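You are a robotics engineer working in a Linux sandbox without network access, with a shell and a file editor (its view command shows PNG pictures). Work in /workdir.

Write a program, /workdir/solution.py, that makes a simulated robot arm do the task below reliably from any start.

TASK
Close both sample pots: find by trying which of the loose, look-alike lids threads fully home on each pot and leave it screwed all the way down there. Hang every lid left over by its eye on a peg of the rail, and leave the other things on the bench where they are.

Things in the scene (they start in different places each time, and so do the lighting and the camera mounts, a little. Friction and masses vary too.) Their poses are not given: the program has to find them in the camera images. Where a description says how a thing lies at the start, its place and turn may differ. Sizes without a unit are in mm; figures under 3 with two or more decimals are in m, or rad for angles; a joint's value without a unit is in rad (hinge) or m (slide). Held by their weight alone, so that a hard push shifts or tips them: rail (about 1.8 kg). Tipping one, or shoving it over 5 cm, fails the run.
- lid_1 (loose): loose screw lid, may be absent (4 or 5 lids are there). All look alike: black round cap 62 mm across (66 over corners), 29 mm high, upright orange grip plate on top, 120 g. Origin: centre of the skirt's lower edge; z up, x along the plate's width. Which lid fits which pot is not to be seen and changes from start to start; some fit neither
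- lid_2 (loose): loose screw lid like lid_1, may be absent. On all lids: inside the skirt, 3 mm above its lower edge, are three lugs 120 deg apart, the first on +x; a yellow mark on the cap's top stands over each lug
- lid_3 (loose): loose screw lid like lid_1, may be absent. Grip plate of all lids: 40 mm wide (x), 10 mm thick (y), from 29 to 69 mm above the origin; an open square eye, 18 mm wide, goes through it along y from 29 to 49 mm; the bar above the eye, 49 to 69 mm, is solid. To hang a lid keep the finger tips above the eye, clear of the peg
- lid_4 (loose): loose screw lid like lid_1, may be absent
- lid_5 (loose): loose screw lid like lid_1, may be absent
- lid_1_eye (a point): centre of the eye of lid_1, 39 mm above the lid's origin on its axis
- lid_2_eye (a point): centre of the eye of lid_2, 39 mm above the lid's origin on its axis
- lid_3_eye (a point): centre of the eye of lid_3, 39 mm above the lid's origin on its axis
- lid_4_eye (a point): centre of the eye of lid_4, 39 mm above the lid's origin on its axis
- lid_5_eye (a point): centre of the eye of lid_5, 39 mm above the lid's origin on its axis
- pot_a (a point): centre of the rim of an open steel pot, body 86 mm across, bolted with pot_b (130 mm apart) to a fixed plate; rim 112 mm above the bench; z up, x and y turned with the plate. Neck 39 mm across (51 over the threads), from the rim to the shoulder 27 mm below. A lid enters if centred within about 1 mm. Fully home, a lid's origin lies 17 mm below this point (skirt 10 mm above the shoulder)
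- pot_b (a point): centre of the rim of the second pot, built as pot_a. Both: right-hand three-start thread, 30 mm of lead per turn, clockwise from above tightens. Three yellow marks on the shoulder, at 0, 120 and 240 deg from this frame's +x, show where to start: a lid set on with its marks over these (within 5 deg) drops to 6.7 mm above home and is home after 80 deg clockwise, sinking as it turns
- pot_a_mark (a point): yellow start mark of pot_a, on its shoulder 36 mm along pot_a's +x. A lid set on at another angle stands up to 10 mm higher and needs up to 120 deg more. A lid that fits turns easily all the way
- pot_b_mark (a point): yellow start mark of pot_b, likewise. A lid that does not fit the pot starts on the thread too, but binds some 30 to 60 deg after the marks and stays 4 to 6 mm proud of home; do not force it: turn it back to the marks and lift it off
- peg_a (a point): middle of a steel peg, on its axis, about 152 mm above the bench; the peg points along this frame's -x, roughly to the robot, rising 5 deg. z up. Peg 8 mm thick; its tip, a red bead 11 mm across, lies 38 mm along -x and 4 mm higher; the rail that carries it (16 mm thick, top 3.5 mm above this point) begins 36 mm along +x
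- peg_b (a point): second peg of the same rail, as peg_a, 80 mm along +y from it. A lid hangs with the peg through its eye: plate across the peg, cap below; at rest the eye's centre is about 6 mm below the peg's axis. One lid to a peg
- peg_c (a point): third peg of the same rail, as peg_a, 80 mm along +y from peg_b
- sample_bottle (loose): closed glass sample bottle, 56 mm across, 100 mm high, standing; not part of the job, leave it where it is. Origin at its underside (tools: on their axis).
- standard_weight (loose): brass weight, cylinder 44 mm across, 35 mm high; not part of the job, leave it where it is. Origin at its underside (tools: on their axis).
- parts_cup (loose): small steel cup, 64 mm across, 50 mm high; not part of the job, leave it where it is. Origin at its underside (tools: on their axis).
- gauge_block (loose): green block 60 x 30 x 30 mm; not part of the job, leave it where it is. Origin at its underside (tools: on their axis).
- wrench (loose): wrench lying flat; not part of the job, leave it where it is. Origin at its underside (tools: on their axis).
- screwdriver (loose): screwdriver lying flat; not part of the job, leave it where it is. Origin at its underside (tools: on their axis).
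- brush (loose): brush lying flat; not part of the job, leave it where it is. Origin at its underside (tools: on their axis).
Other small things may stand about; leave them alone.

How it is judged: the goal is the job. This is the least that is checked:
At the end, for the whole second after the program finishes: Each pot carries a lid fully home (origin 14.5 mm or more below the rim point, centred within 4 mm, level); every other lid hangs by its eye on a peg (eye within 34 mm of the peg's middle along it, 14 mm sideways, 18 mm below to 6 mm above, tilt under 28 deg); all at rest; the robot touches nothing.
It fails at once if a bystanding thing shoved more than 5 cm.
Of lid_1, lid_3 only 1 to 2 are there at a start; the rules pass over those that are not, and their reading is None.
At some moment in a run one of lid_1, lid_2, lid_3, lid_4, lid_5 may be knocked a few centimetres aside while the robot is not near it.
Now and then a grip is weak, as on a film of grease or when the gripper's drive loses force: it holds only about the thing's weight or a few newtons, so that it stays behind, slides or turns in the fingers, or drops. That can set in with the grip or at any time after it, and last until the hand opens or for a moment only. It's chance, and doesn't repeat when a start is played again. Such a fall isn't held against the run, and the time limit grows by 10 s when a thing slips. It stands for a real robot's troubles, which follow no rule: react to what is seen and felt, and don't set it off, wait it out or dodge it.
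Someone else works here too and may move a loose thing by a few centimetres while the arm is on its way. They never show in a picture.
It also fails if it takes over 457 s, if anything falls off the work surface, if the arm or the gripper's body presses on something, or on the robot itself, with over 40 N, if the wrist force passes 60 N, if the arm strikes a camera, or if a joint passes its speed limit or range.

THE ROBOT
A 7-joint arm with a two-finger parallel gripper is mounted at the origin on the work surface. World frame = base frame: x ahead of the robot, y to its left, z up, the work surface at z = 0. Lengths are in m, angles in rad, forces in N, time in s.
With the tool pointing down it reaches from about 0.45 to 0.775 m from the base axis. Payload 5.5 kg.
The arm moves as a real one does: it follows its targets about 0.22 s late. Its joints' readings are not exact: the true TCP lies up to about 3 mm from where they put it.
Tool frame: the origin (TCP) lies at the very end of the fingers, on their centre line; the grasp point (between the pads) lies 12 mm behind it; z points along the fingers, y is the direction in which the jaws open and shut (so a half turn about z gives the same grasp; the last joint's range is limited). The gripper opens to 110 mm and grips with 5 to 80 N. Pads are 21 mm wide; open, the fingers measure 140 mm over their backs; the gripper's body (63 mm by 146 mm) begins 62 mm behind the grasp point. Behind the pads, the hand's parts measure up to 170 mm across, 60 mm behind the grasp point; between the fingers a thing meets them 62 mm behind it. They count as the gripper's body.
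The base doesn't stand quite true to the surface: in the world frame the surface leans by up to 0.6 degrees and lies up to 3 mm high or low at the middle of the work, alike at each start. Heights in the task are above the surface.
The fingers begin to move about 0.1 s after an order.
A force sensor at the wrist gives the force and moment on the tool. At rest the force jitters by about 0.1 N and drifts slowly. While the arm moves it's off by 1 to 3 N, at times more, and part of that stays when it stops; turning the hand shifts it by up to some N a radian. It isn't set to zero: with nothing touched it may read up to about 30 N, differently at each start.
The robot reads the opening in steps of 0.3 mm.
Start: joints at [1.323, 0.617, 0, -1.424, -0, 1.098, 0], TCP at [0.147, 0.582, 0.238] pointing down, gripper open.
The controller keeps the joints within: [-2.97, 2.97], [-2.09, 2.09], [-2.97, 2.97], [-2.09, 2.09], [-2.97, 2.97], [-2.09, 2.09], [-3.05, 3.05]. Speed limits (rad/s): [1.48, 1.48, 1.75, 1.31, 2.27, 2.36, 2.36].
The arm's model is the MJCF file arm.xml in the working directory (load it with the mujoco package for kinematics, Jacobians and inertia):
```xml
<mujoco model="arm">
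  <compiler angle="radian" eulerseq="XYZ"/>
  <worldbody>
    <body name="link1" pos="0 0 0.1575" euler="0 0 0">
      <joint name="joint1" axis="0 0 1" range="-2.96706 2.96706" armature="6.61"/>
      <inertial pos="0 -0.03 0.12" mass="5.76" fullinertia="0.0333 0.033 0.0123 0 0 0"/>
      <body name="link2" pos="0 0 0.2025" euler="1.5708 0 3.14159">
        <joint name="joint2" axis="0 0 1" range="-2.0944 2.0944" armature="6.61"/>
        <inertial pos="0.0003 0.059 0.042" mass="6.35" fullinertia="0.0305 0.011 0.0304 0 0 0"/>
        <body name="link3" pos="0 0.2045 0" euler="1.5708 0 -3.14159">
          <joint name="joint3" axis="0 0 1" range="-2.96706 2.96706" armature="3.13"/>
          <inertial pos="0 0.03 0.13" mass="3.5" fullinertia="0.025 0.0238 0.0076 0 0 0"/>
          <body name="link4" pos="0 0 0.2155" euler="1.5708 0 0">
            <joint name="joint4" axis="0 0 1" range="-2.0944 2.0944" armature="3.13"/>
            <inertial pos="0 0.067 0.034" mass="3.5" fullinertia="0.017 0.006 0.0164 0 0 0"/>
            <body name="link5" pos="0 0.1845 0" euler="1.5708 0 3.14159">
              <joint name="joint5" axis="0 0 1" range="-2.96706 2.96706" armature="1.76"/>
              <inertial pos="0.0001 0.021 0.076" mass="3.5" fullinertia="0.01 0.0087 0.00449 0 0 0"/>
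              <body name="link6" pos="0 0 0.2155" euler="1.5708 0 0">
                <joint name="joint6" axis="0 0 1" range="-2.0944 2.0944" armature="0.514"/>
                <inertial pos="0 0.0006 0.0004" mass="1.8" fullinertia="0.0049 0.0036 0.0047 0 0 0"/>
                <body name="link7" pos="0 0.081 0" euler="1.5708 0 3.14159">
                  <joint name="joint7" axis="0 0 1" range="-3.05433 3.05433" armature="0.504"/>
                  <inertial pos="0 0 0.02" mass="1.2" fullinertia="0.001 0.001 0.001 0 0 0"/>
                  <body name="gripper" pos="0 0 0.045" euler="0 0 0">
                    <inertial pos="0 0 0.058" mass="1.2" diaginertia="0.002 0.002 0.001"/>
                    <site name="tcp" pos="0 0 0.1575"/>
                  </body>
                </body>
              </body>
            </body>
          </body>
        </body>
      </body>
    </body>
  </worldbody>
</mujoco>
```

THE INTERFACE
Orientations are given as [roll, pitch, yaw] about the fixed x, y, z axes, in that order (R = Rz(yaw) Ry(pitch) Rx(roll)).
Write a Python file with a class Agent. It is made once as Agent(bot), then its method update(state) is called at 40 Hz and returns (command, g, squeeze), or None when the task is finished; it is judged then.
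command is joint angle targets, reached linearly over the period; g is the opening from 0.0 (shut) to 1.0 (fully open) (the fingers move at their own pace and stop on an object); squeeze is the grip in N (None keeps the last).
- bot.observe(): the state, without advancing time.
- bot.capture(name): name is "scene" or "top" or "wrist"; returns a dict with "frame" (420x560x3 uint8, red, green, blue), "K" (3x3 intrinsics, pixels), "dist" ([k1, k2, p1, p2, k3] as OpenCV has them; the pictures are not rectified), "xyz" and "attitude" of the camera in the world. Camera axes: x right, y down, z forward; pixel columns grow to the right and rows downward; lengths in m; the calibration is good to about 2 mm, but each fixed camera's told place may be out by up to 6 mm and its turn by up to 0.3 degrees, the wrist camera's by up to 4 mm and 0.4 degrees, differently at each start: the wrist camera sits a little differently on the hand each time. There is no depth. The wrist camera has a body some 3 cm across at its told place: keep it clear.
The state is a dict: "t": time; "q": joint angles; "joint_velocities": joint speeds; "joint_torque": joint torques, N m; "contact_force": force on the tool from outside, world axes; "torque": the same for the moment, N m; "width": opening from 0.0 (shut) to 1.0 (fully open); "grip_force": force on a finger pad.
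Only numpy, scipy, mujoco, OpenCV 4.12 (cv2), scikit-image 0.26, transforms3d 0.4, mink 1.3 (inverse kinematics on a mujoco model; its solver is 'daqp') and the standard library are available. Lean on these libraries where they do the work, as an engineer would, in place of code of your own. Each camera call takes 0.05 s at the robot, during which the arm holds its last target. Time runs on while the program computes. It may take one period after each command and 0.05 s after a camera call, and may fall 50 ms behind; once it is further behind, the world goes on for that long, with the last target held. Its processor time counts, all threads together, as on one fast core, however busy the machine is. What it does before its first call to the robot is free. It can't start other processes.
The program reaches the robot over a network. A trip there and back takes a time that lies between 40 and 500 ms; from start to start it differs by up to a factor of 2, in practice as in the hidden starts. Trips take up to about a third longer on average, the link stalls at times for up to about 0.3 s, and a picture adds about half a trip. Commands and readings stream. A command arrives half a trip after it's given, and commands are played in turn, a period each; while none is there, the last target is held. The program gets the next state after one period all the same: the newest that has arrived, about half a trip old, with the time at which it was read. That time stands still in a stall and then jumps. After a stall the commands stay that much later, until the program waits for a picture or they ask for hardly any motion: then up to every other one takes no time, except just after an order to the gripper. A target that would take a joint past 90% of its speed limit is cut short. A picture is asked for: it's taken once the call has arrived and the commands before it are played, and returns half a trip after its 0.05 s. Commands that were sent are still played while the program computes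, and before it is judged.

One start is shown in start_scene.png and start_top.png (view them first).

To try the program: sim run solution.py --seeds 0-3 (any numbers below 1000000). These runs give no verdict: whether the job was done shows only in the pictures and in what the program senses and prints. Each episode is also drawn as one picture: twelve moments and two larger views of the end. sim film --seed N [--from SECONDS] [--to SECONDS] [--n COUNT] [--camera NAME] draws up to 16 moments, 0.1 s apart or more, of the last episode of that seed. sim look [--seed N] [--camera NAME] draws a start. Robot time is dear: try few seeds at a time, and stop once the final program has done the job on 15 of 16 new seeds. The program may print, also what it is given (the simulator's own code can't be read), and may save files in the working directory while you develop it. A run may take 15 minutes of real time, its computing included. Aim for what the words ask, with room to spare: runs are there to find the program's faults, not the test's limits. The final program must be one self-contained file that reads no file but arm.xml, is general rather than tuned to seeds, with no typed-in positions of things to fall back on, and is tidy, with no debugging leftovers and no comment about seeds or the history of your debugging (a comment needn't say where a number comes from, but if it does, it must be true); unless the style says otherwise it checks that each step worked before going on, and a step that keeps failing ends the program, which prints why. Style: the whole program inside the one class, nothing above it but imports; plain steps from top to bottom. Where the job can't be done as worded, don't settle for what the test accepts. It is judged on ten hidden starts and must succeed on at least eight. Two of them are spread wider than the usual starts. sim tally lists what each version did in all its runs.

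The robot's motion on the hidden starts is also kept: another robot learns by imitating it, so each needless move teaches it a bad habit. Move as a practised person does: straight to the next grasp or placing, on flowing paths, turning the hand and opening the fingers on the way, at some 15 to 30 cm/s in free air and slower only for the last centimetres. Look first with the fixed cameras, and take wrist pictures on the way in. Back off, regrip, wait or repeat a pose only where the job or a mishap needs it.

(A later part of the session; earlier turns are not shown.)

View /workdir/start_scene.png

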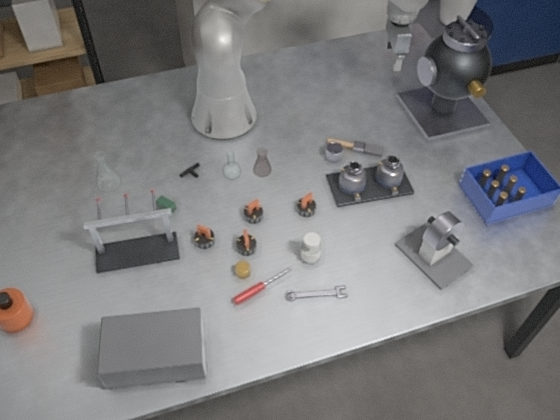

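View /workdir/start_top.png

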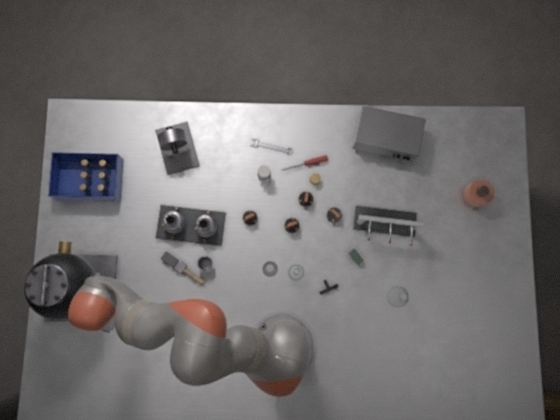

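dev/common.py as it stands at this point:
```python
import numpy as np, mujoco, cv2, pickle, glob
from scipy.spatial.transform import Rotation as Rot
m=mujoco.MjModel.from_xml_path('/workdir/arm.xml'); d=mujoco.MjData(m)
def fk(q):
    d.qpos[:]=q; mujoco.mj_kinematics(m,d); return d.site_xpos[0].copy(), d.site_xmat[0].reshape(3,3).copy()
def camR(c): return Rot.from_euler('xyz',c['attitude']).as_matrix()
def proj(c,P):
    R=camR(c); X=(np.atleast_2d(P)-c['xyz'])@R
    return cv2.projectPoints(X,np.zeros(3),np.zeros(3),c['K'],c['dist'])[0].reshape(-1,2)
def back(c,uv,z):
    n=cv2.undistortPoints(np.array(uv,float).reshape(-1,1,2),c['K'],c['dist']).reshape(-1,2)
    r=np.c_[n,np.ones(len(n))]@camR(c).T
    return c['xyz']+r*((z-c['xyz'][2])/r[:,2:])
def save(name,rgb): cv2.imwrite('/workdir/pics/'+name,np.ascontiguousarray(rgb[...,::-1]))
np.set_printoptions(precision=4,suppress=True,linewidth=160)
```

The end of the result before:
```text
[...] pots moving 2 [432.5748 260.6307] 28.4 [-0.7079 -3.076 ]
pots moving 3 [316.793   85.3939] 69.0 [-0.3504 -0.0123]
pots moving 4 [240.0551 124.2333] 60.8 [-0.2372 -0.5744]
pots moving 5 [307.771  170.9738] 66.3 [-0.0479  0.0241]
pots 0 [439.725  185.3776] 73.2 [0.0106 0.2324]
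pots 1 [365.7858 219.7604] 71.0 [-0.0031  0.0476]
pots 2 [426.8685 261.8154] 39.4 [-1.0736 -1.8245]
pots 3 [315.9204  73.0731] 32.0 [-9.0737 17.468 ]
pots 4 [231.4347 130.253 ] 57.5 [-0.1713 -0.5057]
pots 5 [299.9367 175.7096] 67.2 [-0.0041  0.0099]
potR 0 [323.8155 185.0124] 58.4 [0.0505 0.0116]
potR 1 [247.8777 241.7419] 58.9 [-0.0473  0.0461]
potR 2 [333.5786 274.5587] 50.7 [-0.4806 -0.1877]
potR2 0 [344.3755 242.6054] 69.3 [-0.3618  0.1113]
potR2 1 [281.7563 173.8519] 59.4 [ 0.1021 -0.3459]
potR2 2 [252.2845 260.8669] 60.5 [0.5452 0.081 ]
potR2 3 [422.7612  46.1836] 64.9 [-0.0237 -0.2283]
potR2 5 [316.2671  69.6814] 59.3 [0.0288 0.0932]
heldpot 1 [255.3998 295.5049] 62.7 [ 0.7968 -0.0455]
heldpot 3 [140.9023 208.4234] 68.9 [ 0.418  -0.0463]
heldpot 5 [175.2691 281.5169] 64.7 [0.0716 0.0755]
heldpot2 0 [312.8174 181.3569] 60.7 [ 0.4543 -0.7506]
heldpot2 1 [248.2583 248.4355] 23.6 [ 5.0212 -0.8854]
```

```bash
cd /workdir; cat > dev/a.py <<'E'
from common import *
fs=sorted(glob.glob('/workdir/data/start_*'))
rows=[]
for cam in ['top','scene']:
  for kind in range(2):
    tiles=[]
    for i in [4,11,21,5]:
        o=pickle.load(open(fs[i],'rb')); c=o[cam]
        X,Y=np.meshgrid(np.arange(0.95,0.25,-0.004),np.arange(0.65,-0.65,-0.004),indexing='ij')
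        uv=proj(c,np.c_[X.ravel(),Y.ravel(),np.full(X.size,0.05)]).reshape(*X.shape,2).astype(np.float32)
        f=c['frame'].astype('f4'); med=np.median((f/(f.mean(2,keepdims=True)+1))[120:300,100:460].reshape(-1,3),0); f=f/med*med.mean()
        t=cv2.remap(f,uv[...,0],uv[...,1],cv2.INTER_LINEAR)
        if kind:
            r,g,b=t.transpose(2,0,1); t=np.dstack([((r-g)/(r+10)*600)]*3)
        tiles.append(np.clip(t,0,255).astype('u1'))
    rows.append(np.hstack(tiles))
save('a.png',np.vstack(rows))
E
cd dev; python a.py
```

View /workdir/pics/a.png

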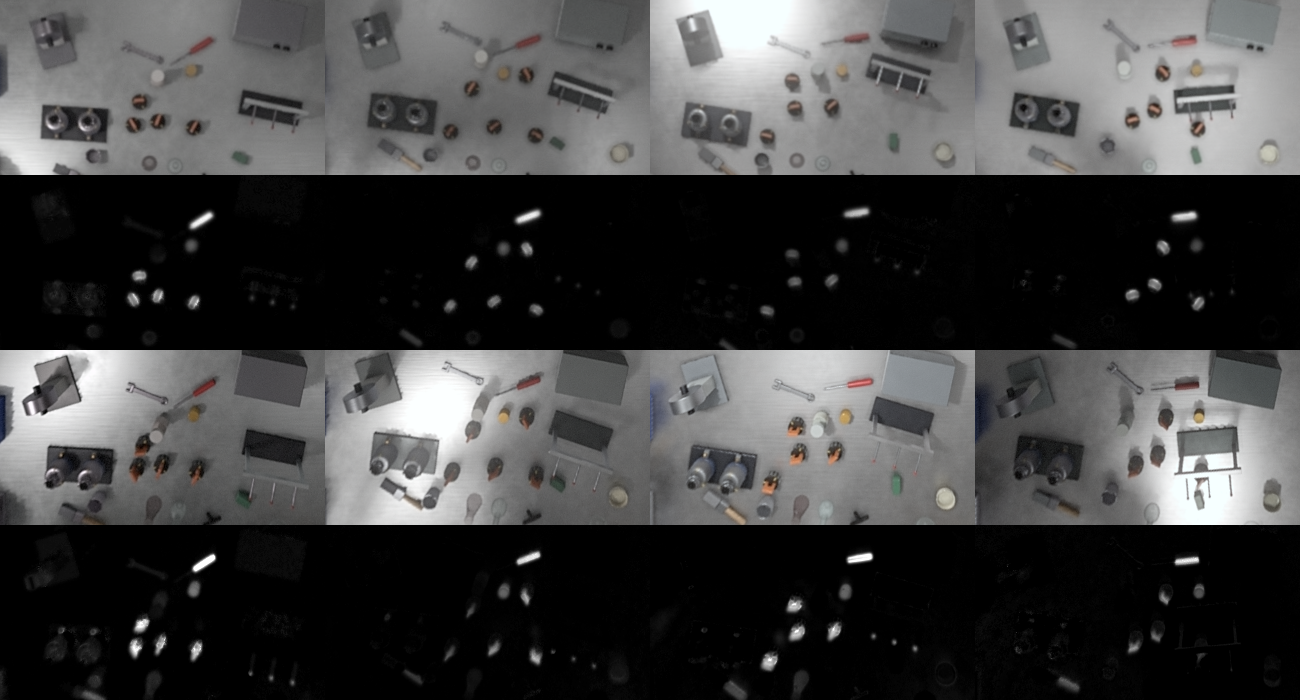

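```bash
cd /workdir; cat > dev/s.py <<'E'
from common import *
import time
from scipy import ndimage as ndi
fs=sorted(glob.glob('/workdir/data/start_*'))
CELL=.004
X,Y=np.meshgrid(np.arange(0.15,0.95,CELL),np.arange(-.75,.75,CELL),indexing='ij')
def bal(fr):
    f=fr.astype('f4'); s=f[::4,::4].reshape(-1,3); s=s[(s.min(1)>40)&(s.max(1)<240)]; med=np.median(s/s.mean(1,keepdims=True),0); return f/med
def pr(c,P):
    Q=(P-c['xyz'])@camR(c); n=Q[...,:2]/Q[...,2:]; n=n*(1+c['dist'][0]*(n*n).sum(-1,keepdims=True)); return n*np.diag(c['K'])[:2]+c['K'][:2,2]
def plan(c,img,z):
    uv=pr(c,np.dstack([X,Y,np.full_like(X,z)])).astype('f4'); return cv2.remap(img,uv,None,cv2.INTER_LINEAR,borderMode=cv2.BORDER_REPLICATE)
def box(x,y,a,b): return (abs(x)<a)&(abs(y)<b)
def match(layers,yaws,size):
    g=np.arange(-size,size+1)*CELL; U,V=np.meshgrid(g,g,indexing='ij'); out=[]
    for a in yaws:
        x,y=np.cos(a)*U+np.sin(a)*V,np.cos(a)*V-np.sin(a)*U; s=0
        for img,fn in layers:
            p,n=fn(x,y); s=s+cv2.filter2D(img,-1,(p/p.sum()-n/n.sum()).astype('f4'))
        out.append(s)
    out=np.array(out); return out.max(0),yaws[out.argmax(0)]
tiles=[]
for i,f in enumerate(fs):
    o=pickle.load(open(f,'rb')); c=o['top']; t0=time.process_time()
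    im=bal(c['frame']); L=np.log(im.mean(2)+10); r,g,b=im.transpose(2,0,1); red=(r-g)/(r+10); yel=(g-b)/(r+10)
    rad=lambda x,y: np.hypot(x,abs(y)-.065)
    s,a=match([(plan(c,L,.01),lambda x,y:(box(x,y,.082,.148)&~box(x,y,.072,.138),box(x,y,.066,.132)&(rad(x,y)>.055))),
      (plan(c,L,.1),lambda x,y:((rad(x,y)>.024)&(rad(x,y)<.04),rad(x,y)<.014))],np.radians(np.arange(-90,90,5)),42)
    k=np.unravel_index(s.argmax(),s.shape); pot=(X[k],Y[k],a[k]); s1=s[k]; s2=s[np.hypot(X-X[k],Y-Y[k])>.2].max()
    s,a=match([(plan(c,L,.01),lambda x,y:(box(x-.04,y,.066,.14)&~box(x-.04,y,.054,.128),box(x-.04,y,.047,.12))),
      (plan(c,L,.155),lambda x,y:(box(x-.044,y,.007,.11),box(x-.044,y,.024,.11)&~box(x-.044,y,.012,.11))),
      (plan(c,red*4,.156),lambda x,y:(np.hypot(x+.038,np.minimum(abs(y),abs(abs(y)-.08)))<.007,box(x+.038,y,.02,.1)))],np.radians(np.arange(-60,61,4)),45)
    s[np.hypot(X-pot[0],Y-pot[1])<.15]=-9
    k=np.unravel_index(s.argmax(),s.shape); rail=(X[k],Y[k],a[k]); r1=s[k]; r2=s[np.hypot(X-X[k],Y-Y[k])>.2].max()
    print(i,np.array(pot),np.array([s1,s2]),np.array(rail),np.array([r1,r2]),round(time.process_time()-t0,2))
    R=ndi.gaussian_filter(plan(c,red,.055),2); Yl=ndi.gaussian_filter(plan(c,yel,.055),2)
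    dark,a=match([(plan(c,L,.025),lambda x,y:((np.hypot(x,y)>.038)&(np.hypot(x,y)<.05),(np.hypot(x,y)<.029)&(abs(y)>.011)))],np.radians(np.arange(-90,90,10)),13)
    bar,a2=match([(plan(c,np.log(r+10),.066),lambda x,y:(box(x,y,.02,.005),box(x,y,.016,.018)&(abs(y)>.009)))],np.radians(np.arange(-90,90,10)),13)
    img=np.clip(plan(c,im,.06),0,255).astype('u1').copy()
    for k in zip(*np.nonzero((R==ndi.maximum_filter(R,11))&(R>.05)&(np.hypot(X,Y)<.85)&(np.hypot(X,Y)>.33))):
        w=tuple(slice(max(j-2,0),j+3) for j in k)
        ok=dark[w].max()>.3 and bar[w].max()>.15 and R[k]>.06
        Rm=Rot.from_euler('z',rail[2]).as_matrix()[:2,:2]
        print('    ','LID' if ok else '   ',np.array([X[k],Y[k],R[k],Yl[k]/R[k],dark[w].max(),bar[w].max()]).round(2),(np.array([X[k],Y[k]])-rail[:2])@Rm if ok else '')
        if ok: cv2.circle(img,(int(k[1]),int(k[0])),10,(0,255,0),1)
    for P,pts in((pot,[(0,.065),(0,-.065)]),(rail,[(-.038,0),(-.038,.08),(-.038,-.08)])):
        for p in pts:
            w=np.array(P[:2])+Rot.from_euler('z',P[2]).as_matrix()[:2,:2]@p; w=back(c,proj(c,[*w,.112 if P is pot else .156]),.06)[0]; cv2.circle(img,(round((w[1]+.75)/CELL),round((w[0]-.15)/CELL)),4,(0,255,255),1)
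    tiles.append(img[::-1,::-1])
save('a.png',np.vstack([np.hstack(tiles[r*4:r*4+4]) for r in range(6)]))
E
cd dev; python s.py
```

View /workdir/pics/a.png

```text
0 [ 0.542   0.326  -0.1745] [1.7101 1.054 ] [ 0.53  -0.314  0.   ] [1.1836 0.7994] 0.63
     LID [0.15 0.29 0.41 0.28 0.58 0.18] [-0.38   0.608]
         [ 0.15  0.35  0.38  0.29 -0.05  0.03] 
         [0.15 0.69 0.39 0.27 0.35 0.03] 
         [ 0.18  0.75  0.38  0.28 -0.03  0.03] 
         [0.34 0.32 0.08 0.87 0.19 0.05] 
     LID [0.43 0.17 0.2  0.54 0.92 0.8 ] [-0.096  0.48 ]
     LID [ 0.44 -0.04  0.21  0.51  0.94  0.82] [-0.088  0.276]
     LID [0.55 0.07 0.22 0.58 0.88 0.86] [0.016 0.388]
     LID [ 0.55 -0.06  0.2   0.54  0.93  0.81] [0.02  0.256]
         [ 0.67 -0.03  0.11  1.67  0.2   0.09] 
         [ 0.74 -0.19  0.36  0.    0.28  0.03] 
1 [0.494  0.358  0.2618] [1.5601 0.8087] [ 0.53   -0.262  -0.3491] [1.1068 0.7979] 0.54
     LID [0.15 0.31 0.4  0.25 0.54 0.22] [-0.5527  0.4075]
         [0.15 0.36 0.4  0.26 0.17 0.1 ] 
         [0.15 0.71 0.38 0.24 0.13 0.03] 
         [0.25 0.31 0.1  0.76 0.13 0.15] 
         [0.26 0.35 0.09 0.78 0.08 0.18] 
     LID [ 0.41 -0.14  0.21  0.37  0.79  0.69] [-0.1552  0.0755]
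     LID [ 0.46 -0.02  0.22  0.37  0.82  0.68] [-0.146   0.2023]
     LID [ 0.5  -0.18  0.25  0.37  0.78  0.74] [-0.0588  0.068 ]
     LID [0.55 0.13 0.22 0.4  0.79 0.8 ] [-0.1153  0.3752]
         [ 0.67 -0.06  0.16  1.01  0.19  0.09] 
         [ 0.75 -0.12  0.37 -0.    0.22  0.07] 
2 [ 0.502   0.354  -0.1745] [1.9037 1.1773] [0.702 0.71  0.   ] [1.2777 0.9974] 0.55
         [0.15 0.68 0.4  0.26 0.45 0.04] 
         [ 0.18  0.73  0.38  0.28 -0.    0.02] 
         [0.29 0.31 0.09 0.91 0.15 0.04] 
     LID [ 0.49 -0.03  0.21  0.51  0.81  0.76] [-0.216 -0.736]
     LID [ 0.5  -0.13  0.23  0.5   0.66  0.69] [-0.2  -0.84]
     LID [0.63 0.04 0.26 0.51 0.66 0.71] [-0.076 -0.672]
     LID [ 0.63 -0.19  0.24  0.54  0.76  0.79] [-0.068 -0.904]
         [ 0.66 -0.06  0.15  1.26  0.08  0.12] 
3 [0.554  0.282  0.0873] [1.748  1.1897] [0.694 0.71  0.   ] [1.3681 1.0744] 0.54
         [0.15 0.69 0.38 0.28 0.23 0.06] 
         [0.15 0.39 0.34 0.26 0.03 0.04] 
         [0.31 0.34 0.08 1.03 0.16 0.12] 
     LID [ 0.46 -0.13  0.22  0.45  0.7   0.64] [-0.236 -0.84 ]
     LID [0.47 0.11 0.2  0.43 0.72 0.65] [-0.22 -0.6 ]
     LID [ 0.56 -0.26  0.24  0.45  0.64  0.58] [-0.132 -0.972]
     LID [ 0.57 -0.09  0.22  0.44  0.74  0.67] [-0.124 -0.796]
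         [ 0.67 -0.07  0.13  1.44  0.26  0.12] 
     LID [0.68 0.07 0.24 0.44 0.79 0.62] [-0.016 -0.636]
         [ 0.8  -0.18  0.37  0.    0.24  0.18] 
4 [ 0.462   0.362  -0.0873] [1.8853 1.0591] [ 0.462  -0.426  -0.2094] [1.1708 0.8103] 0.54
         [ 0.15  0.33  0.39  0.28 -0.06  0.04] 
         [0.15 0.69 0.39 0.27 0.31 0.04] 
         [0.18 0.75 0.39 0.28 0.02 0.03] 
         [0.21 0.28 0.08 0.94 0.15 0.05] 
     LID [ 0.44 -0.13  0.25  0.37  0.83  0.83] [-0.0819  0.2893]
     LID [0.46 0.11 0.25 0.38 0.91 0.82] [-0.1162  0.5274]
     LID [0.47 0.02 0.25 0.37 0.85 0.87] [-0.0884  0.4351]
         [ 0.47  0.43  0.05 -0.65  0.17  0.24] 
     LID [0.55 0.09 0.24 0.35 0.69 0.66] [-0.0259  0.5261]
         [ 0.67 -0.11  0.13  1.46  0.19  0.11] 
         [ 0.77 -0.16  0.35  0.01  0.27  0.03] 
5 [ 0.502   0.382  -0.1745] [1.7718 0.9105] [0.69  0.706 0.   ] [1.0581 0.9674] 0.55
         [0.15 0.69 0.37 0.3  0.09 0.13] 
         [0.16 0.38 0.38 0.3  0.17 0.07] 
         [0.18 0.75 0.37 0.3  0.01 0.03] 
         [0.28 0.28 0.08 1.06 0.12 0.14] 
     LID [ 0.44 -0.24  0.21  0.43  0.84  0.71] [-0.248 -0.944]
     LID [0.48 0.02 0.21 0.43 0.84 0.76] [-0.212 -0.684]
     LID [ 0.52 -0.07  0.22  0.43  0.84  0.68] [-0.172 -0.776]
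         [ 0.67 -0.23  0.11  1.74  0.21  0.07] 
     LID [ 0.67 -0.1   0.22  0.42  0.78  0.6 ] [-0.024 -0.808]
         [ 0.79 -0.21  0.31  0.01  0.3   0.14] 
6 [ 0.518   0.338  -0.0873] [1.6947 0.9943] [0.694 0.706 0.   ] [1.233  1.0613] 0.52
         [0.15 0.39 0.38 0.29 0.07 0.01] 
         [0.15 0.69 0.39 0.29 0.19 0.01] 
         [0.3  0.36 0.09 0.97 0.18 0.21] 
     LID [0.47 0.   0.2  0.49 0.82 0.65] [-0.228 -0.704]
     LID [ 0.5  -0.19  0.2   0.5   0.73  0.7 ] [-0.192 -0.892]
     LID [0.55 0.07 0.18 0.54 0.78 0.58] [-0.148 -0.64 ]
     LID [0.65 0.02 0.19 0.5  0.75 0.59] [-0.044 -0.688]
         [ 0.71 -0.13  0.11  1.66  0.27  0.15] 
         [ 0.83 -0.16  0.35  0.01  0.38  0.1 ] 
7 [0.586 0.226 0.   ] [1.1683 0.6689] [ 0.65   -0.214  -0.3491] [0.9044 0.7691] 0.54
         [0.15 0.31 0.35 0.25 0.42 0.13] 
         [0.15 0.37 0.36 0.27 0.35 0.11] 
         [0.15 0.72 0.37 0.28 0.08 0.04] 
         [0.31 0.34 0.08 0.88 0.1  0.19] 
     LID [ 0.4  -0.23  0.16  0.46  0.59  0.5 ] [-0.2313 -0.1012]
     LID [ 0.47 -0.01  0.17  0.47  0.61  0.63] [-0.2389  0.1301]
     LID [ 0.52 -0.15  0.17  0.47  0.57  0.49] [-0.1435  0.0201]
     LID [ 0.62 -0.08  0.16  0.48  0.58  0.53] [-0.0715  0.1145]
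         [ 0.73 -0.05  0.1   1.5   0.16  0.05] 
8 [0.582  0.266  0.1745] [1.6184 0.9105] [ 0.598  -0.222  -0.2793] [1.0936 0.7868] 0.54
         [0.15 0.69 0.38 0.26 0.35 0.01] 
         [0.16 0.33 0.38 0.28 0.   0.05] 
         [ 0.19  0.75  0.37  0.28 -0.03  0.03] 
         [0.33 0.31 0.08 0.8  0.18 0.06] 
     LID [0.46 0.08 0.22 0.48 0.69 0.71] [-0.2134  0.2509]
     LID [ 0.48 -0.08  0.22  0.47  0.78  0.82] [-0.1512  0.1064]
     LID [0.58 0.03 0.24 0.47 0.81 0.76] [-0.0898  0.2406]
     LID [ 0.59 -0.08  0.22  0.43  0.8   0.76] [-0.0474  0.1362]
         [ 0.69 -0.05  0.11  1.61  0.19  0.09] 
         [ 0.78 -0.14  0.34  0.    0.26  0.04] 
9 [0.638  0.206  0.1745] [1.9188 1.1707] [ 0.542  -0.382  -0.2793] [1.247  1.0521] 0.55
         [0.15 0.35 0.43 0.26 0.25 0.06] 
         [0.15 0.56 0.05 0.96 0.16 0.05] 
         [0.16 0.7  0.42 0.24 0.2  0.03] 
         [0.17 0.75 0.41 0.25 0.03 0.04] 
         [0.29 0.31 0.11 0.71 0.14 0.17] 
     LID [0.44 0.08 0.24 0.45 0.99 0.86] [-0.2268  0.4135]
     LID [ 0.48 -0.04  0.23  0.46  0.84  0.73] [-0.1525  0.3141]
     LID [ 0.54 -0.11  0.24  0.44  0.96  0.82] [-0.075   0.2615]
     LID [ 0.65 -0.07  0.22  0.41  0.91  0.57] [0.0178 0.3297]
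         [ 0.73 -0.12  0.14  1.29  0.36  0.06] 
         [ 0.81 -0.16  0.34  0.    0.34  0.04] 
10 [ 0.482   0.318  -0.1745] [1.5843 0.852 ] [ 0.442  -0.394  -0.0698] [0.9423 0.89  ] 0.54
         [0.15 0.37 0.4  0.26 0.21 0.04] 
         [0.15 0.7  0.4  0.26 0.16 0.07] 
         [ 0.17  0.75  0.38  0.26 -0.06  0.03] 
         [0.31 0.35 0.1  0.85 0.14 0.2 ] 
     LID [ 0.43 -0.14  0.24  0.43  0.86  0.79] [-0.0298  0.2545]
     LID [0.47 0.01 0.22 0.38 0.76 0.66] [-0.0042  0.4047]
     LID [ 0.51 -0.21  0.22  0.38  0.7   0.64] [0.059  0.1886]
     LID [ 0.55 -0.07  0.22  0.4   0.82  0.78] [0.0809 0.3345]
     LID [0.55 0.1  0.22 0.37 0.73 0.65] [0.0771 0.5026]
         [ 0.66 -0.12  0.12  1.48  0.26  0.09] 
         [ 0.78 -0.19  0.31  0.01  0.35  0.08] 
11 [ 0.502   0.35   -0.0873] [1.15   0.8417] [ 0.53   -0.354  -0.3491] [1.0714 0.6937] 0.51
     LID [0.15 0.36 0.34 0.27 0.34 0.15] [-0.602   0.5429]
         [0.15 0.73 0.37 0.28 0.05 0.03] 
         [0.3  0.31 0.07 1.06 0.11 0.14] 
     LID [ 0.41 -0.19  0.18  0.41  0.72  0.55] [-0.1637  0.1107]
     LID [0.43 0.15 0.17 0.39 0.64 0.45] [-0.2663  0.4394]
     LID [ 0.45 -0.02  0.18  0.4   0.65  0.51] [-0.1925  0.2832]
     LID [0.6  0.07 0.2  0.43 0.6  0.59] [-0.076   0.4193]
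     LID [ 0.65 -0.16  0.22  0.42  0.7   0.63] [0.0495 0.2266]
         [ 0.66 -0.06  0.13  1.4   0.15  0.08] 
         [ 0.79 -0.17  0.34  0.01  0.23  0.04] 
12 [ 0.49    0.206  -0.0873] [2.0669 1.1418] [0.694 0.71  0.   ] [1.1978 1.0996] 0.53
         [0.15 0.3  0.4  0.27 0.14 0.03] 
         [0.15 0.34 0.4  0.26 0.14 0.01] 
         [0.15 0.39 0.4  0.26 0.23 0.02] 
         [0.15 0.69 0.37 0.25 0.24 0.02] 
         [ 0.17  0.75  0.39  0.26 -0.1   0.02] 
         [0.32 0.34 0.1  0.81 0.23 0.16] 
     LID [ 0.5  -0.01  0.23  0.48  1.03  0.86] [-0.192 -0.72 ]
     LID [ 0.56 -0.09  0.22  0.49  0.96  0.75] [-0.132 -0.804]
         [ 0.57 -0.2   0.14  1.18  0.29  0.12] 
     LID [0.65 0.01 0.22 0.51 0.94 0.8 ] [-0.048 -0.7  ]
     LID [ 0.67 -0.13  0.22  0.47  0.94  0.85] [-0.028 -0.844]
         [ 0.75 -0.19  0.34 -0.01  0.29  0.04] 
13 [ 0.598   0.25   -0.0873] [1.1876 0.709 ] [ 0.562  -0.206  -0.1396] [0.9125 0.64  ] 0.54
         [0.15 0.33 0.35 0.25 0.08 0.04] 
         [ 0.15  0.75  0.36  0.25 -0.06  0.03] 
         [0.3  0.36 0.06 0.72 0.23 0.08] 
     LID [ 0.41 -0.16  0.18  0.43  0.62  0.48] [-0.1532  0.0269]
     LID [0.43 0.14 0.16 0.4  0.62 0.45] [-0.1831  0.3257]
     LID [ 0.48 -0.02  0.18  0.41  0.66  0.57] [-0.1088  0.1705]
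     LID [0.62 0.01 0.19 0.42 0.59 0.52] [0.0254 0.2217]
         [ 0.74 -0.11  0.13  1.32  0.17  0.09] 
         [ 0.84 -0.13  0.34  0.    0.24  0.1 ] 
14 [ 0.546   0.338  -0.1745] [1.1841 0.6057] [0.69  0.706 0.   ] [0.7634 0.6163] 0.55
         [0.15 0.39 0.36 0.28 0.13 0.01] 
         [0.15 0.69 0.34 0.26 0.22 0.13] 
         [0.15 0.35 0.35 0.28 0.08 0.02] 
         [ 0.17  0.75  0.35  0.28 -0.02  0.03] 
         [0.25 0.33 0.07 0.9  0.2  0.11] 
     LID [ 0.38 -0.21  0.13  0.36  0.61  0.38] [-0.308 -0.92 ]
     LID [0.44 0.03 0.15 0.35 0.6  0.42] [-0.248 -0.672]
     LID [ 0.49 -0.11  0.14  0.35  0.64  0.41] [-0.196 -0.816]
     LID [ 0.64 -0.09  0.15  0.34  0.61  0.31] [-0.052 -0.796]
         [ 0.68 -0.16  0.1   1.51  0.23  0.12] 
         [ 0.8  -0.13  0.22  0.    0.28  0.05] 
15 [0.582  0.29   0.2618] [1.6691 0.887 ] [0.686 0.706 0.   ] [0.9939 0.9597] 0.55
         [0.15 0.37 0.39 0.29 0.06 0.03] 
     LID [0.15 0.69 0.35 0.27 0.36 0.15] [-0.536 -0.016]
         [ 0.17  0.75  0.35  0.28 -0.02  0.03] 
         [0.3  0.33 0.07 1.09 0.1  0.24] 
     LID [ 0.4  -0.13  0.23  0.43  0.76  0.72] [-0.284 -0.832]
     LID [0.45 0.07 0.21 0.42 0.77 0.67] [-0.236 -0.636]
         [0.51 0.34 0.05 1.03 0.48 0.42] 
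     LID [ 0.53 -0.18  0.2   0.44  0.81  0.54] [-0.152 -0.888]
     LID [ 0.55 -0.09  0.2   0.44  0.75  0.55] [-0.132 -0.792]
     LID [ 0.65 -0.04  0.22  0.46  0.76  0.53] [-0.04  -0.748]
         [ 0.7  -0.11  0.12  1.45  0.25  0.17] 
         [ 0.81 -0.14  0.3   0.01  0.39  0.09] 
16 [0.526 0.242 0.   ] [1.7584 0.9836] [ 0.562  -0.298  -0.0698] [1.2135 0.8138] 0.55
         [0.15 0.39 0.4  0.29 0.23 0.06] 
         [0.15 0.69 0.39 0.28 0.17 0.06] 
         [ 0.18  0.75  0.37  0.28 -0.07  0.04] 
         [0.32 0.33 0.07 1.31 0.18 0.38] 
     LID [ 0.39 -0.19  0.21  0.42  0.91  0.62] [-0.1791  0.0957]
     LID [ 0.42 -0.08  0.22  0.42  0.79  0.64] [-0.1587  0.2054]
     LID [0.48 0.03 0.25 0.41 0.87 0.83] [-0.103   0.3256]
     LID [ 0.51 -0.14  0.23  0.42  0.77  0.7 ] [-0.0667  0.1517]
     LID [ 0.59 -0.09  0.23  0.4   0.75  0.77] [0.0177 0.2057]
         [ 0.71 -0.12  0.11  1.72  0.21  0.15] 
         [ 0.8  -0.17  0.33  0.01  0.24  0.02] 
17 [0.586 0.19  0.   ] [1.1649 0.7782] [ 0.618  -0.198  -0.1396] [0.9159 0.6105] 0.54
         [0.15 0.36 0.32 0.26 0.1  0.25] 
         [0.15 0.75 0.33 0.25 0.01 0.02] 
         [0.26 0.33 0.06 0.95 0.17 0.03] 
     LID [0.42 0.02 0.19 0.38 0.61 0.49] [-0.2247  0.1906]
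     LID [ 0.47 -0.09  0.2   0.35  0.63  0.64] [-0.165   0.0818]
     LID [0.47 0.16 0.2  0.36 0.56 0.5 ] [-0.2001  0.3314]
     LID [ 0.48 -0.2   0.21  0.34  0.65  0.65] [-0.1381 -0.0234]
         [ 0.56 -0.2   0.14  1.2   0.13  0.07] 
     LID [ 0.56 -0.07  0.22  0.34  0.65  0.6 ] [-0.0772  0.1184]
         [ 0.81 -0.17  0.32  0.01  0.19  0.06] 
18 [ 0.458   0.338  -0.1745] [1.1967 0.7651] [ 0.654  -0.226  -0.1396] [1.1126 0.709 ] 0.56
         [0.15 0.3  0.36 0.28 0.07 0.04] 
         [0.15 0.38 0.36 0.27 0.1  0.02] 
         [0.17 0.73 0.36 0.28 0.04 0.03] 
         [0.28 0.39 0.09 0.87 0.14 0.17] 
     LID [0.51 0.03 0.18 0.36 0.66 0.52] [-0.1816  0.2289]
     LID [ 0.57 -0.06  0.2   0.38  0.7   0.49] [-0.1066  0.1547]
     LID [0.57 0.14 0.17 0.33 0.69 0.55] [-0.1299  0.3493]
     LID [ 0.66 -0.03  0.21  0.36  0.71  0.49] [-0.0188  0.1912]
         [ 0.75 -0.05  0.13  1.41  0.29  0.09] 
         [ 0.83 -0.14  0.32  0.    0.27  0.03] 
19 [ 0.45    0.334  -0.1745] [1.6113 0.8298] [0.69  0.706 0.   ] [1.2322 0.9961] 0.53
         [0.15 0.31 0.38 0.28 0.31 0.12] 
         [0.15 0.4  0.39 0.29 0.21 0.11] 
         [ 0.15  0.71  0.38  0.3  -0.01  0.02] 
         [0.17 0.75 0.37 0.29 0.05 0.02] 
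         [0.27 0.32 0.07 1.29 0.13 0.25] 
     LID [ 0.42 -0.13  0.22  0.48  0.76  0.77] [-0.272 -0.832]
     LID [0.46 0.12 0.22 0.46 0.78 0.78] [-0.232 -0.584]
     LID [0.5  0.01 0.22 0.48 0.72 0.76] [-0.188 -0.7  ]
     LID [ 0.6  -0.12  0.22  0.46  0.77  0.68] [-0.092 -0.828]
         [ 0.7  -0.12  0.12  1.48  0.19  0.05] 
         [ 0.8  -0.14  0.33  0.01  0.27  0.06] 
20 [0.514  0.318  0.0873] [1.5673 0.9352] [0.686 0.706 0.   ] [0.8986 0.6784] 0.55
         [0.15 0.33 0.4  0.27 0.21 0.07] 
         [0.15 0.69 0.39 0.25 0.16 0.03] 
         [ 0.17  0.75  0.39  0.26 -0.03  0.04] 
         [0.29 0.38 0.07 1.07 0.08 0.16] 
     LID [ 0.45 -0.11  0.21  0.48  0.94  0.81] [-0.24  -0.812]
     LID [0.46 0.12 0.21 0.48 0.87 0.79] [-0.224 -0.588]
     LID [ 0.47 -0.01  0.21  0.49  0.77  0.7 ] [-0.22  -0.712]
     LID [0.57 0.05 0.22 0.48 0.83 0.8 ] [-0.12 -0.66]
     LID [ 0.66 -0.01  0.21  0.47  0.88  0.73] [-0.024 -0.716]
         [ 0.67 -0.12  0.14  1.19  0.26  0.1 ] 
         [ 0.81 -0.18  0.31 -0.01  0.23  0.18] 
         [ 0.81 -0.22  0.3  -0.01  0.21  0.19] 
21 [ 0.462   0.394  -0.1745] [0.9447 0.6491] [ 0.602  -0.33   -0.2793] [0.902  0.6635] 0.52
         [0.15 0.7  0.36 0.27 0.13 0.03] 
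         [0.16 0.4  0.35 0.27 0.1  0.02] 
         [0.25 0.32 0.08 0.82 0.21 0.05] 
     LID [0.41 0.19 0.15 0.41 0.6  0.49] [-0.3268  0.4431]
     LID [0.53 0.07 0.14 0.42 0.57 0.42] [-0.1833  0.3636]
     LID [ 0.53 -0.07  0.15  0.42  0.64  0.54] [-0.1398  0.2262]
     LID [0.63 0.08 0.11 0.38 0.49 0.31] [-0.0828  0.4049]
         [ 0.67 -0.12  0.11  1.46  0.18  0.11] 
         [ 0.8  -0.19  0.27  0.    0.3   0.08] 
22 [ 0.546   0.318  -0.1745] [1.7364 0.9004] [0.698 0.706 0.   ] [1.1887 0.9316] 0.49
         [0.15 0.37 0.39 0.29 0.14 0.01] 
         [0.15 0.68 0.38 0.28 0.29 0.17] 
         [0.18 0.75 0.36 0.28 0.09 0.03] 
         [0.3  0.31 0.08 1.09 0.21 0.11] 
     LID [ 0.45 -0.03  0.2   0.39  0.9   0.61] [-0.244 -0.74 ]
     LID [0.48 0.13 0.25 0.4  0.97 0.72] [-0.216 -0.576]
     LID [0.54 0.04 0.21 0.4  0.98 0.67] [-0.16  -0.664]
     LID [ 0.55 -0.05  0.24  0.39  1.    0.67] [-0.144 -0.76 ]
         [ 0.7  -0.12  0.11  1.66  0.27  0.15] 
         [ 0.8  -0.19  0.27  0.    0.49  0.13] 
23 [0.506  0.314  0.0873] [1.6722 1.0173] [0.694 0.706 0.   ] [1.351  0.8569] 0.54
         [0.15 0.7  0.4  0.27 0.23 0.04] 
         [0.16 0.4  0.37 0.26 0.04 0.04] 
         [0.26 0.36 0.08 0.91 0.13 0.09] 
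     LID [0.39 0.15 0.23 0.46 0.8  0.74] [-0.3   -0.552]
     LID [ 0.46 -0.14  0.23  0.5   0.8   0.73] [-0.232 -0.844]
     LID [0.51 0.04 0.22 0.49 0.82 0.65] [-0.188 -0.664]
     LID [ 0.55 -0.05  0.22  0.49  0.83  0.67] [-0.144 -0.76 ]
         [ 0.7  -0.1   0.14  1.31  0.19  0.15] 
         [ 0.79 -0.14  0.35  0.01  0.34  0.08] 
         [ 0.81 -0.18  0.36  0.01  0.35  0.07]
```

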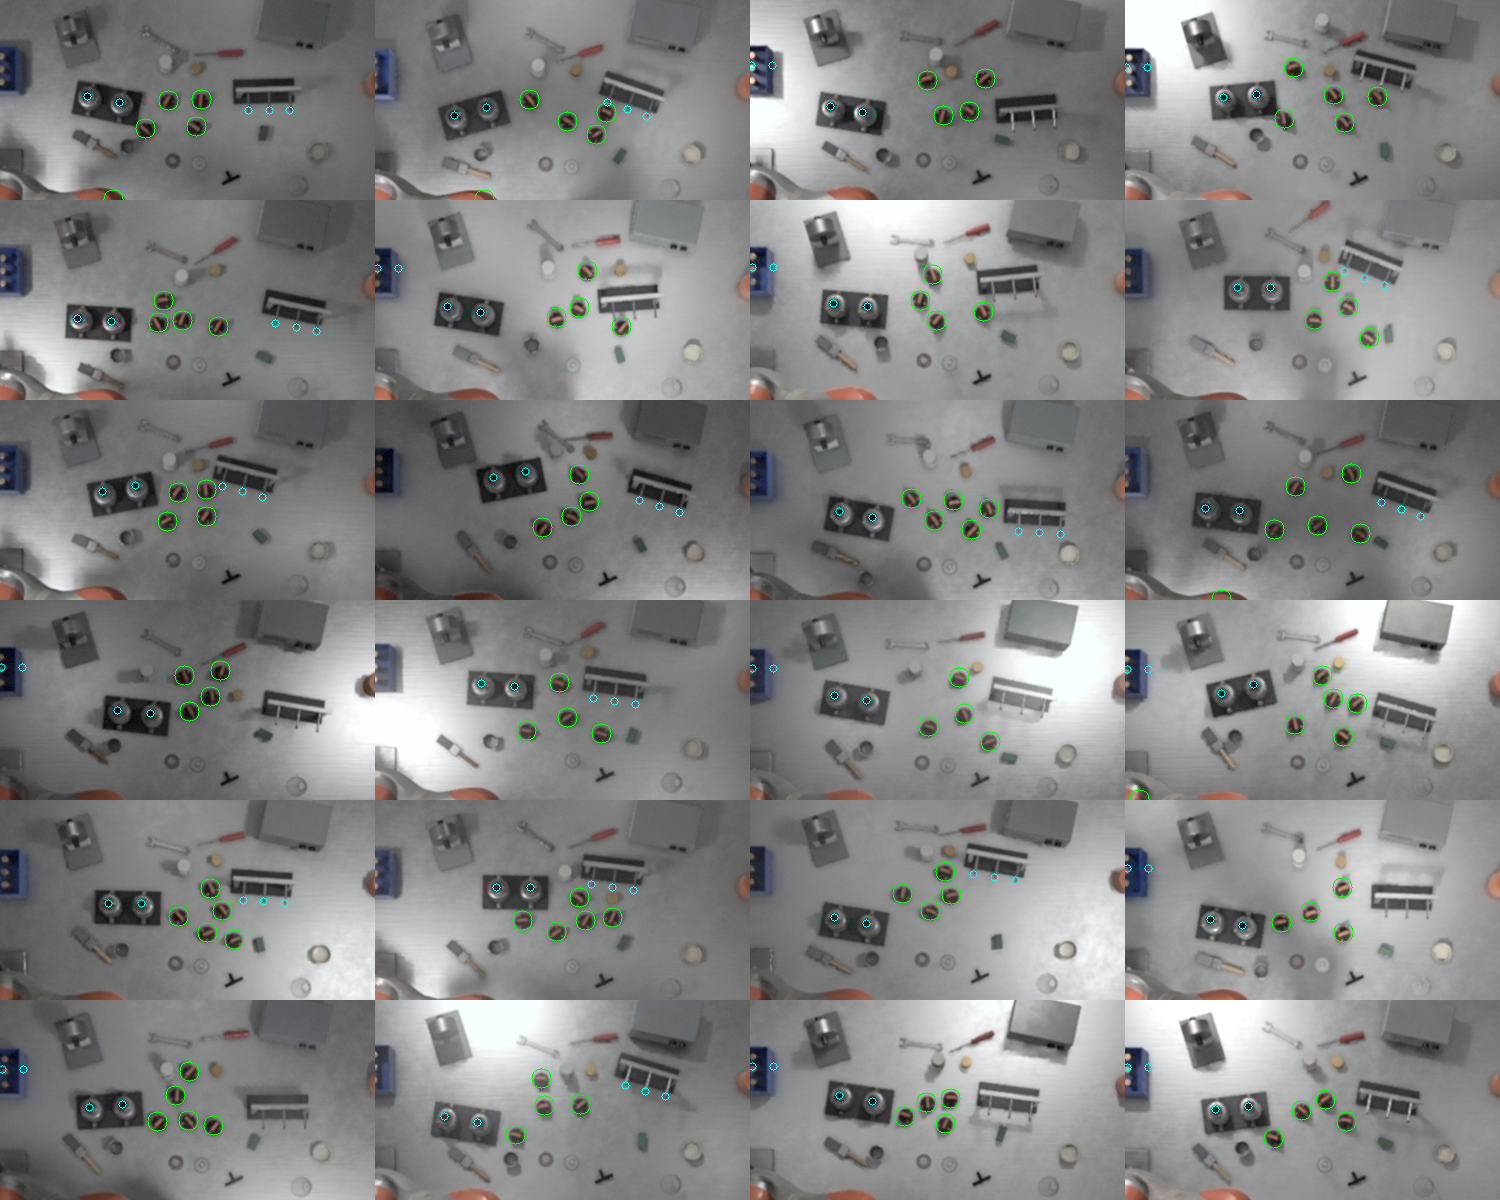

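```bash
cd /workdir; cat > dev/a.py <<'E'
from common import *
from scipy import ndimage as ndi
log,pics=pickle.load(open('/workdir/data/probe1.pkl','rb'))
F={n:c['frame'] for n,c,*_ in pics}
def bal(fr):
    f=fr.astype('f4'); s=f[::4,::4].reshape(-1,3); s=s[(s.min(1)>40)&(s.max(1)<240)]; med=np.median(s/s.mean(1,keepdims=True),0); return f/med
rows=[]
for n,u,v in [('held',312,275),('lidlow',95,240),('lid',300,210),('potR',300,225),('pegs',300,220)]:
    f=cv2.GaussianBlur(bal(F[n]),(0,0),.7)[v-80:v+80,u-80:u+80]; r,g,b=f.transpose(2,0,1)
    red=r-g; yel=g-b-1.5*np.maximum(r-g,0)
    mo=(red>.5*cv2.dilate(red,np.ones((5,5))))&(red>.12*(r+20))
    my=(g-b>.5*cv2.dilate(g-b,np.ones((5,5))))&(yel>.06*(g+40))
    G=lambda x:np.dstack([x]*3)
    rows.append(np.clip(np.hstack([f*1.5,G(red*5+30),G((g-b)*4+30),np.dstack([mo*255,my*255,g])]),0,255).astype('u1'))
save('a.png',cv2.resize(np.vstack(rows),None,fx=2,fy=2,interpolation=cv2.INTER_NEAREST))
E
cd dev; python a.py
```

View /workdir/pics/a.png

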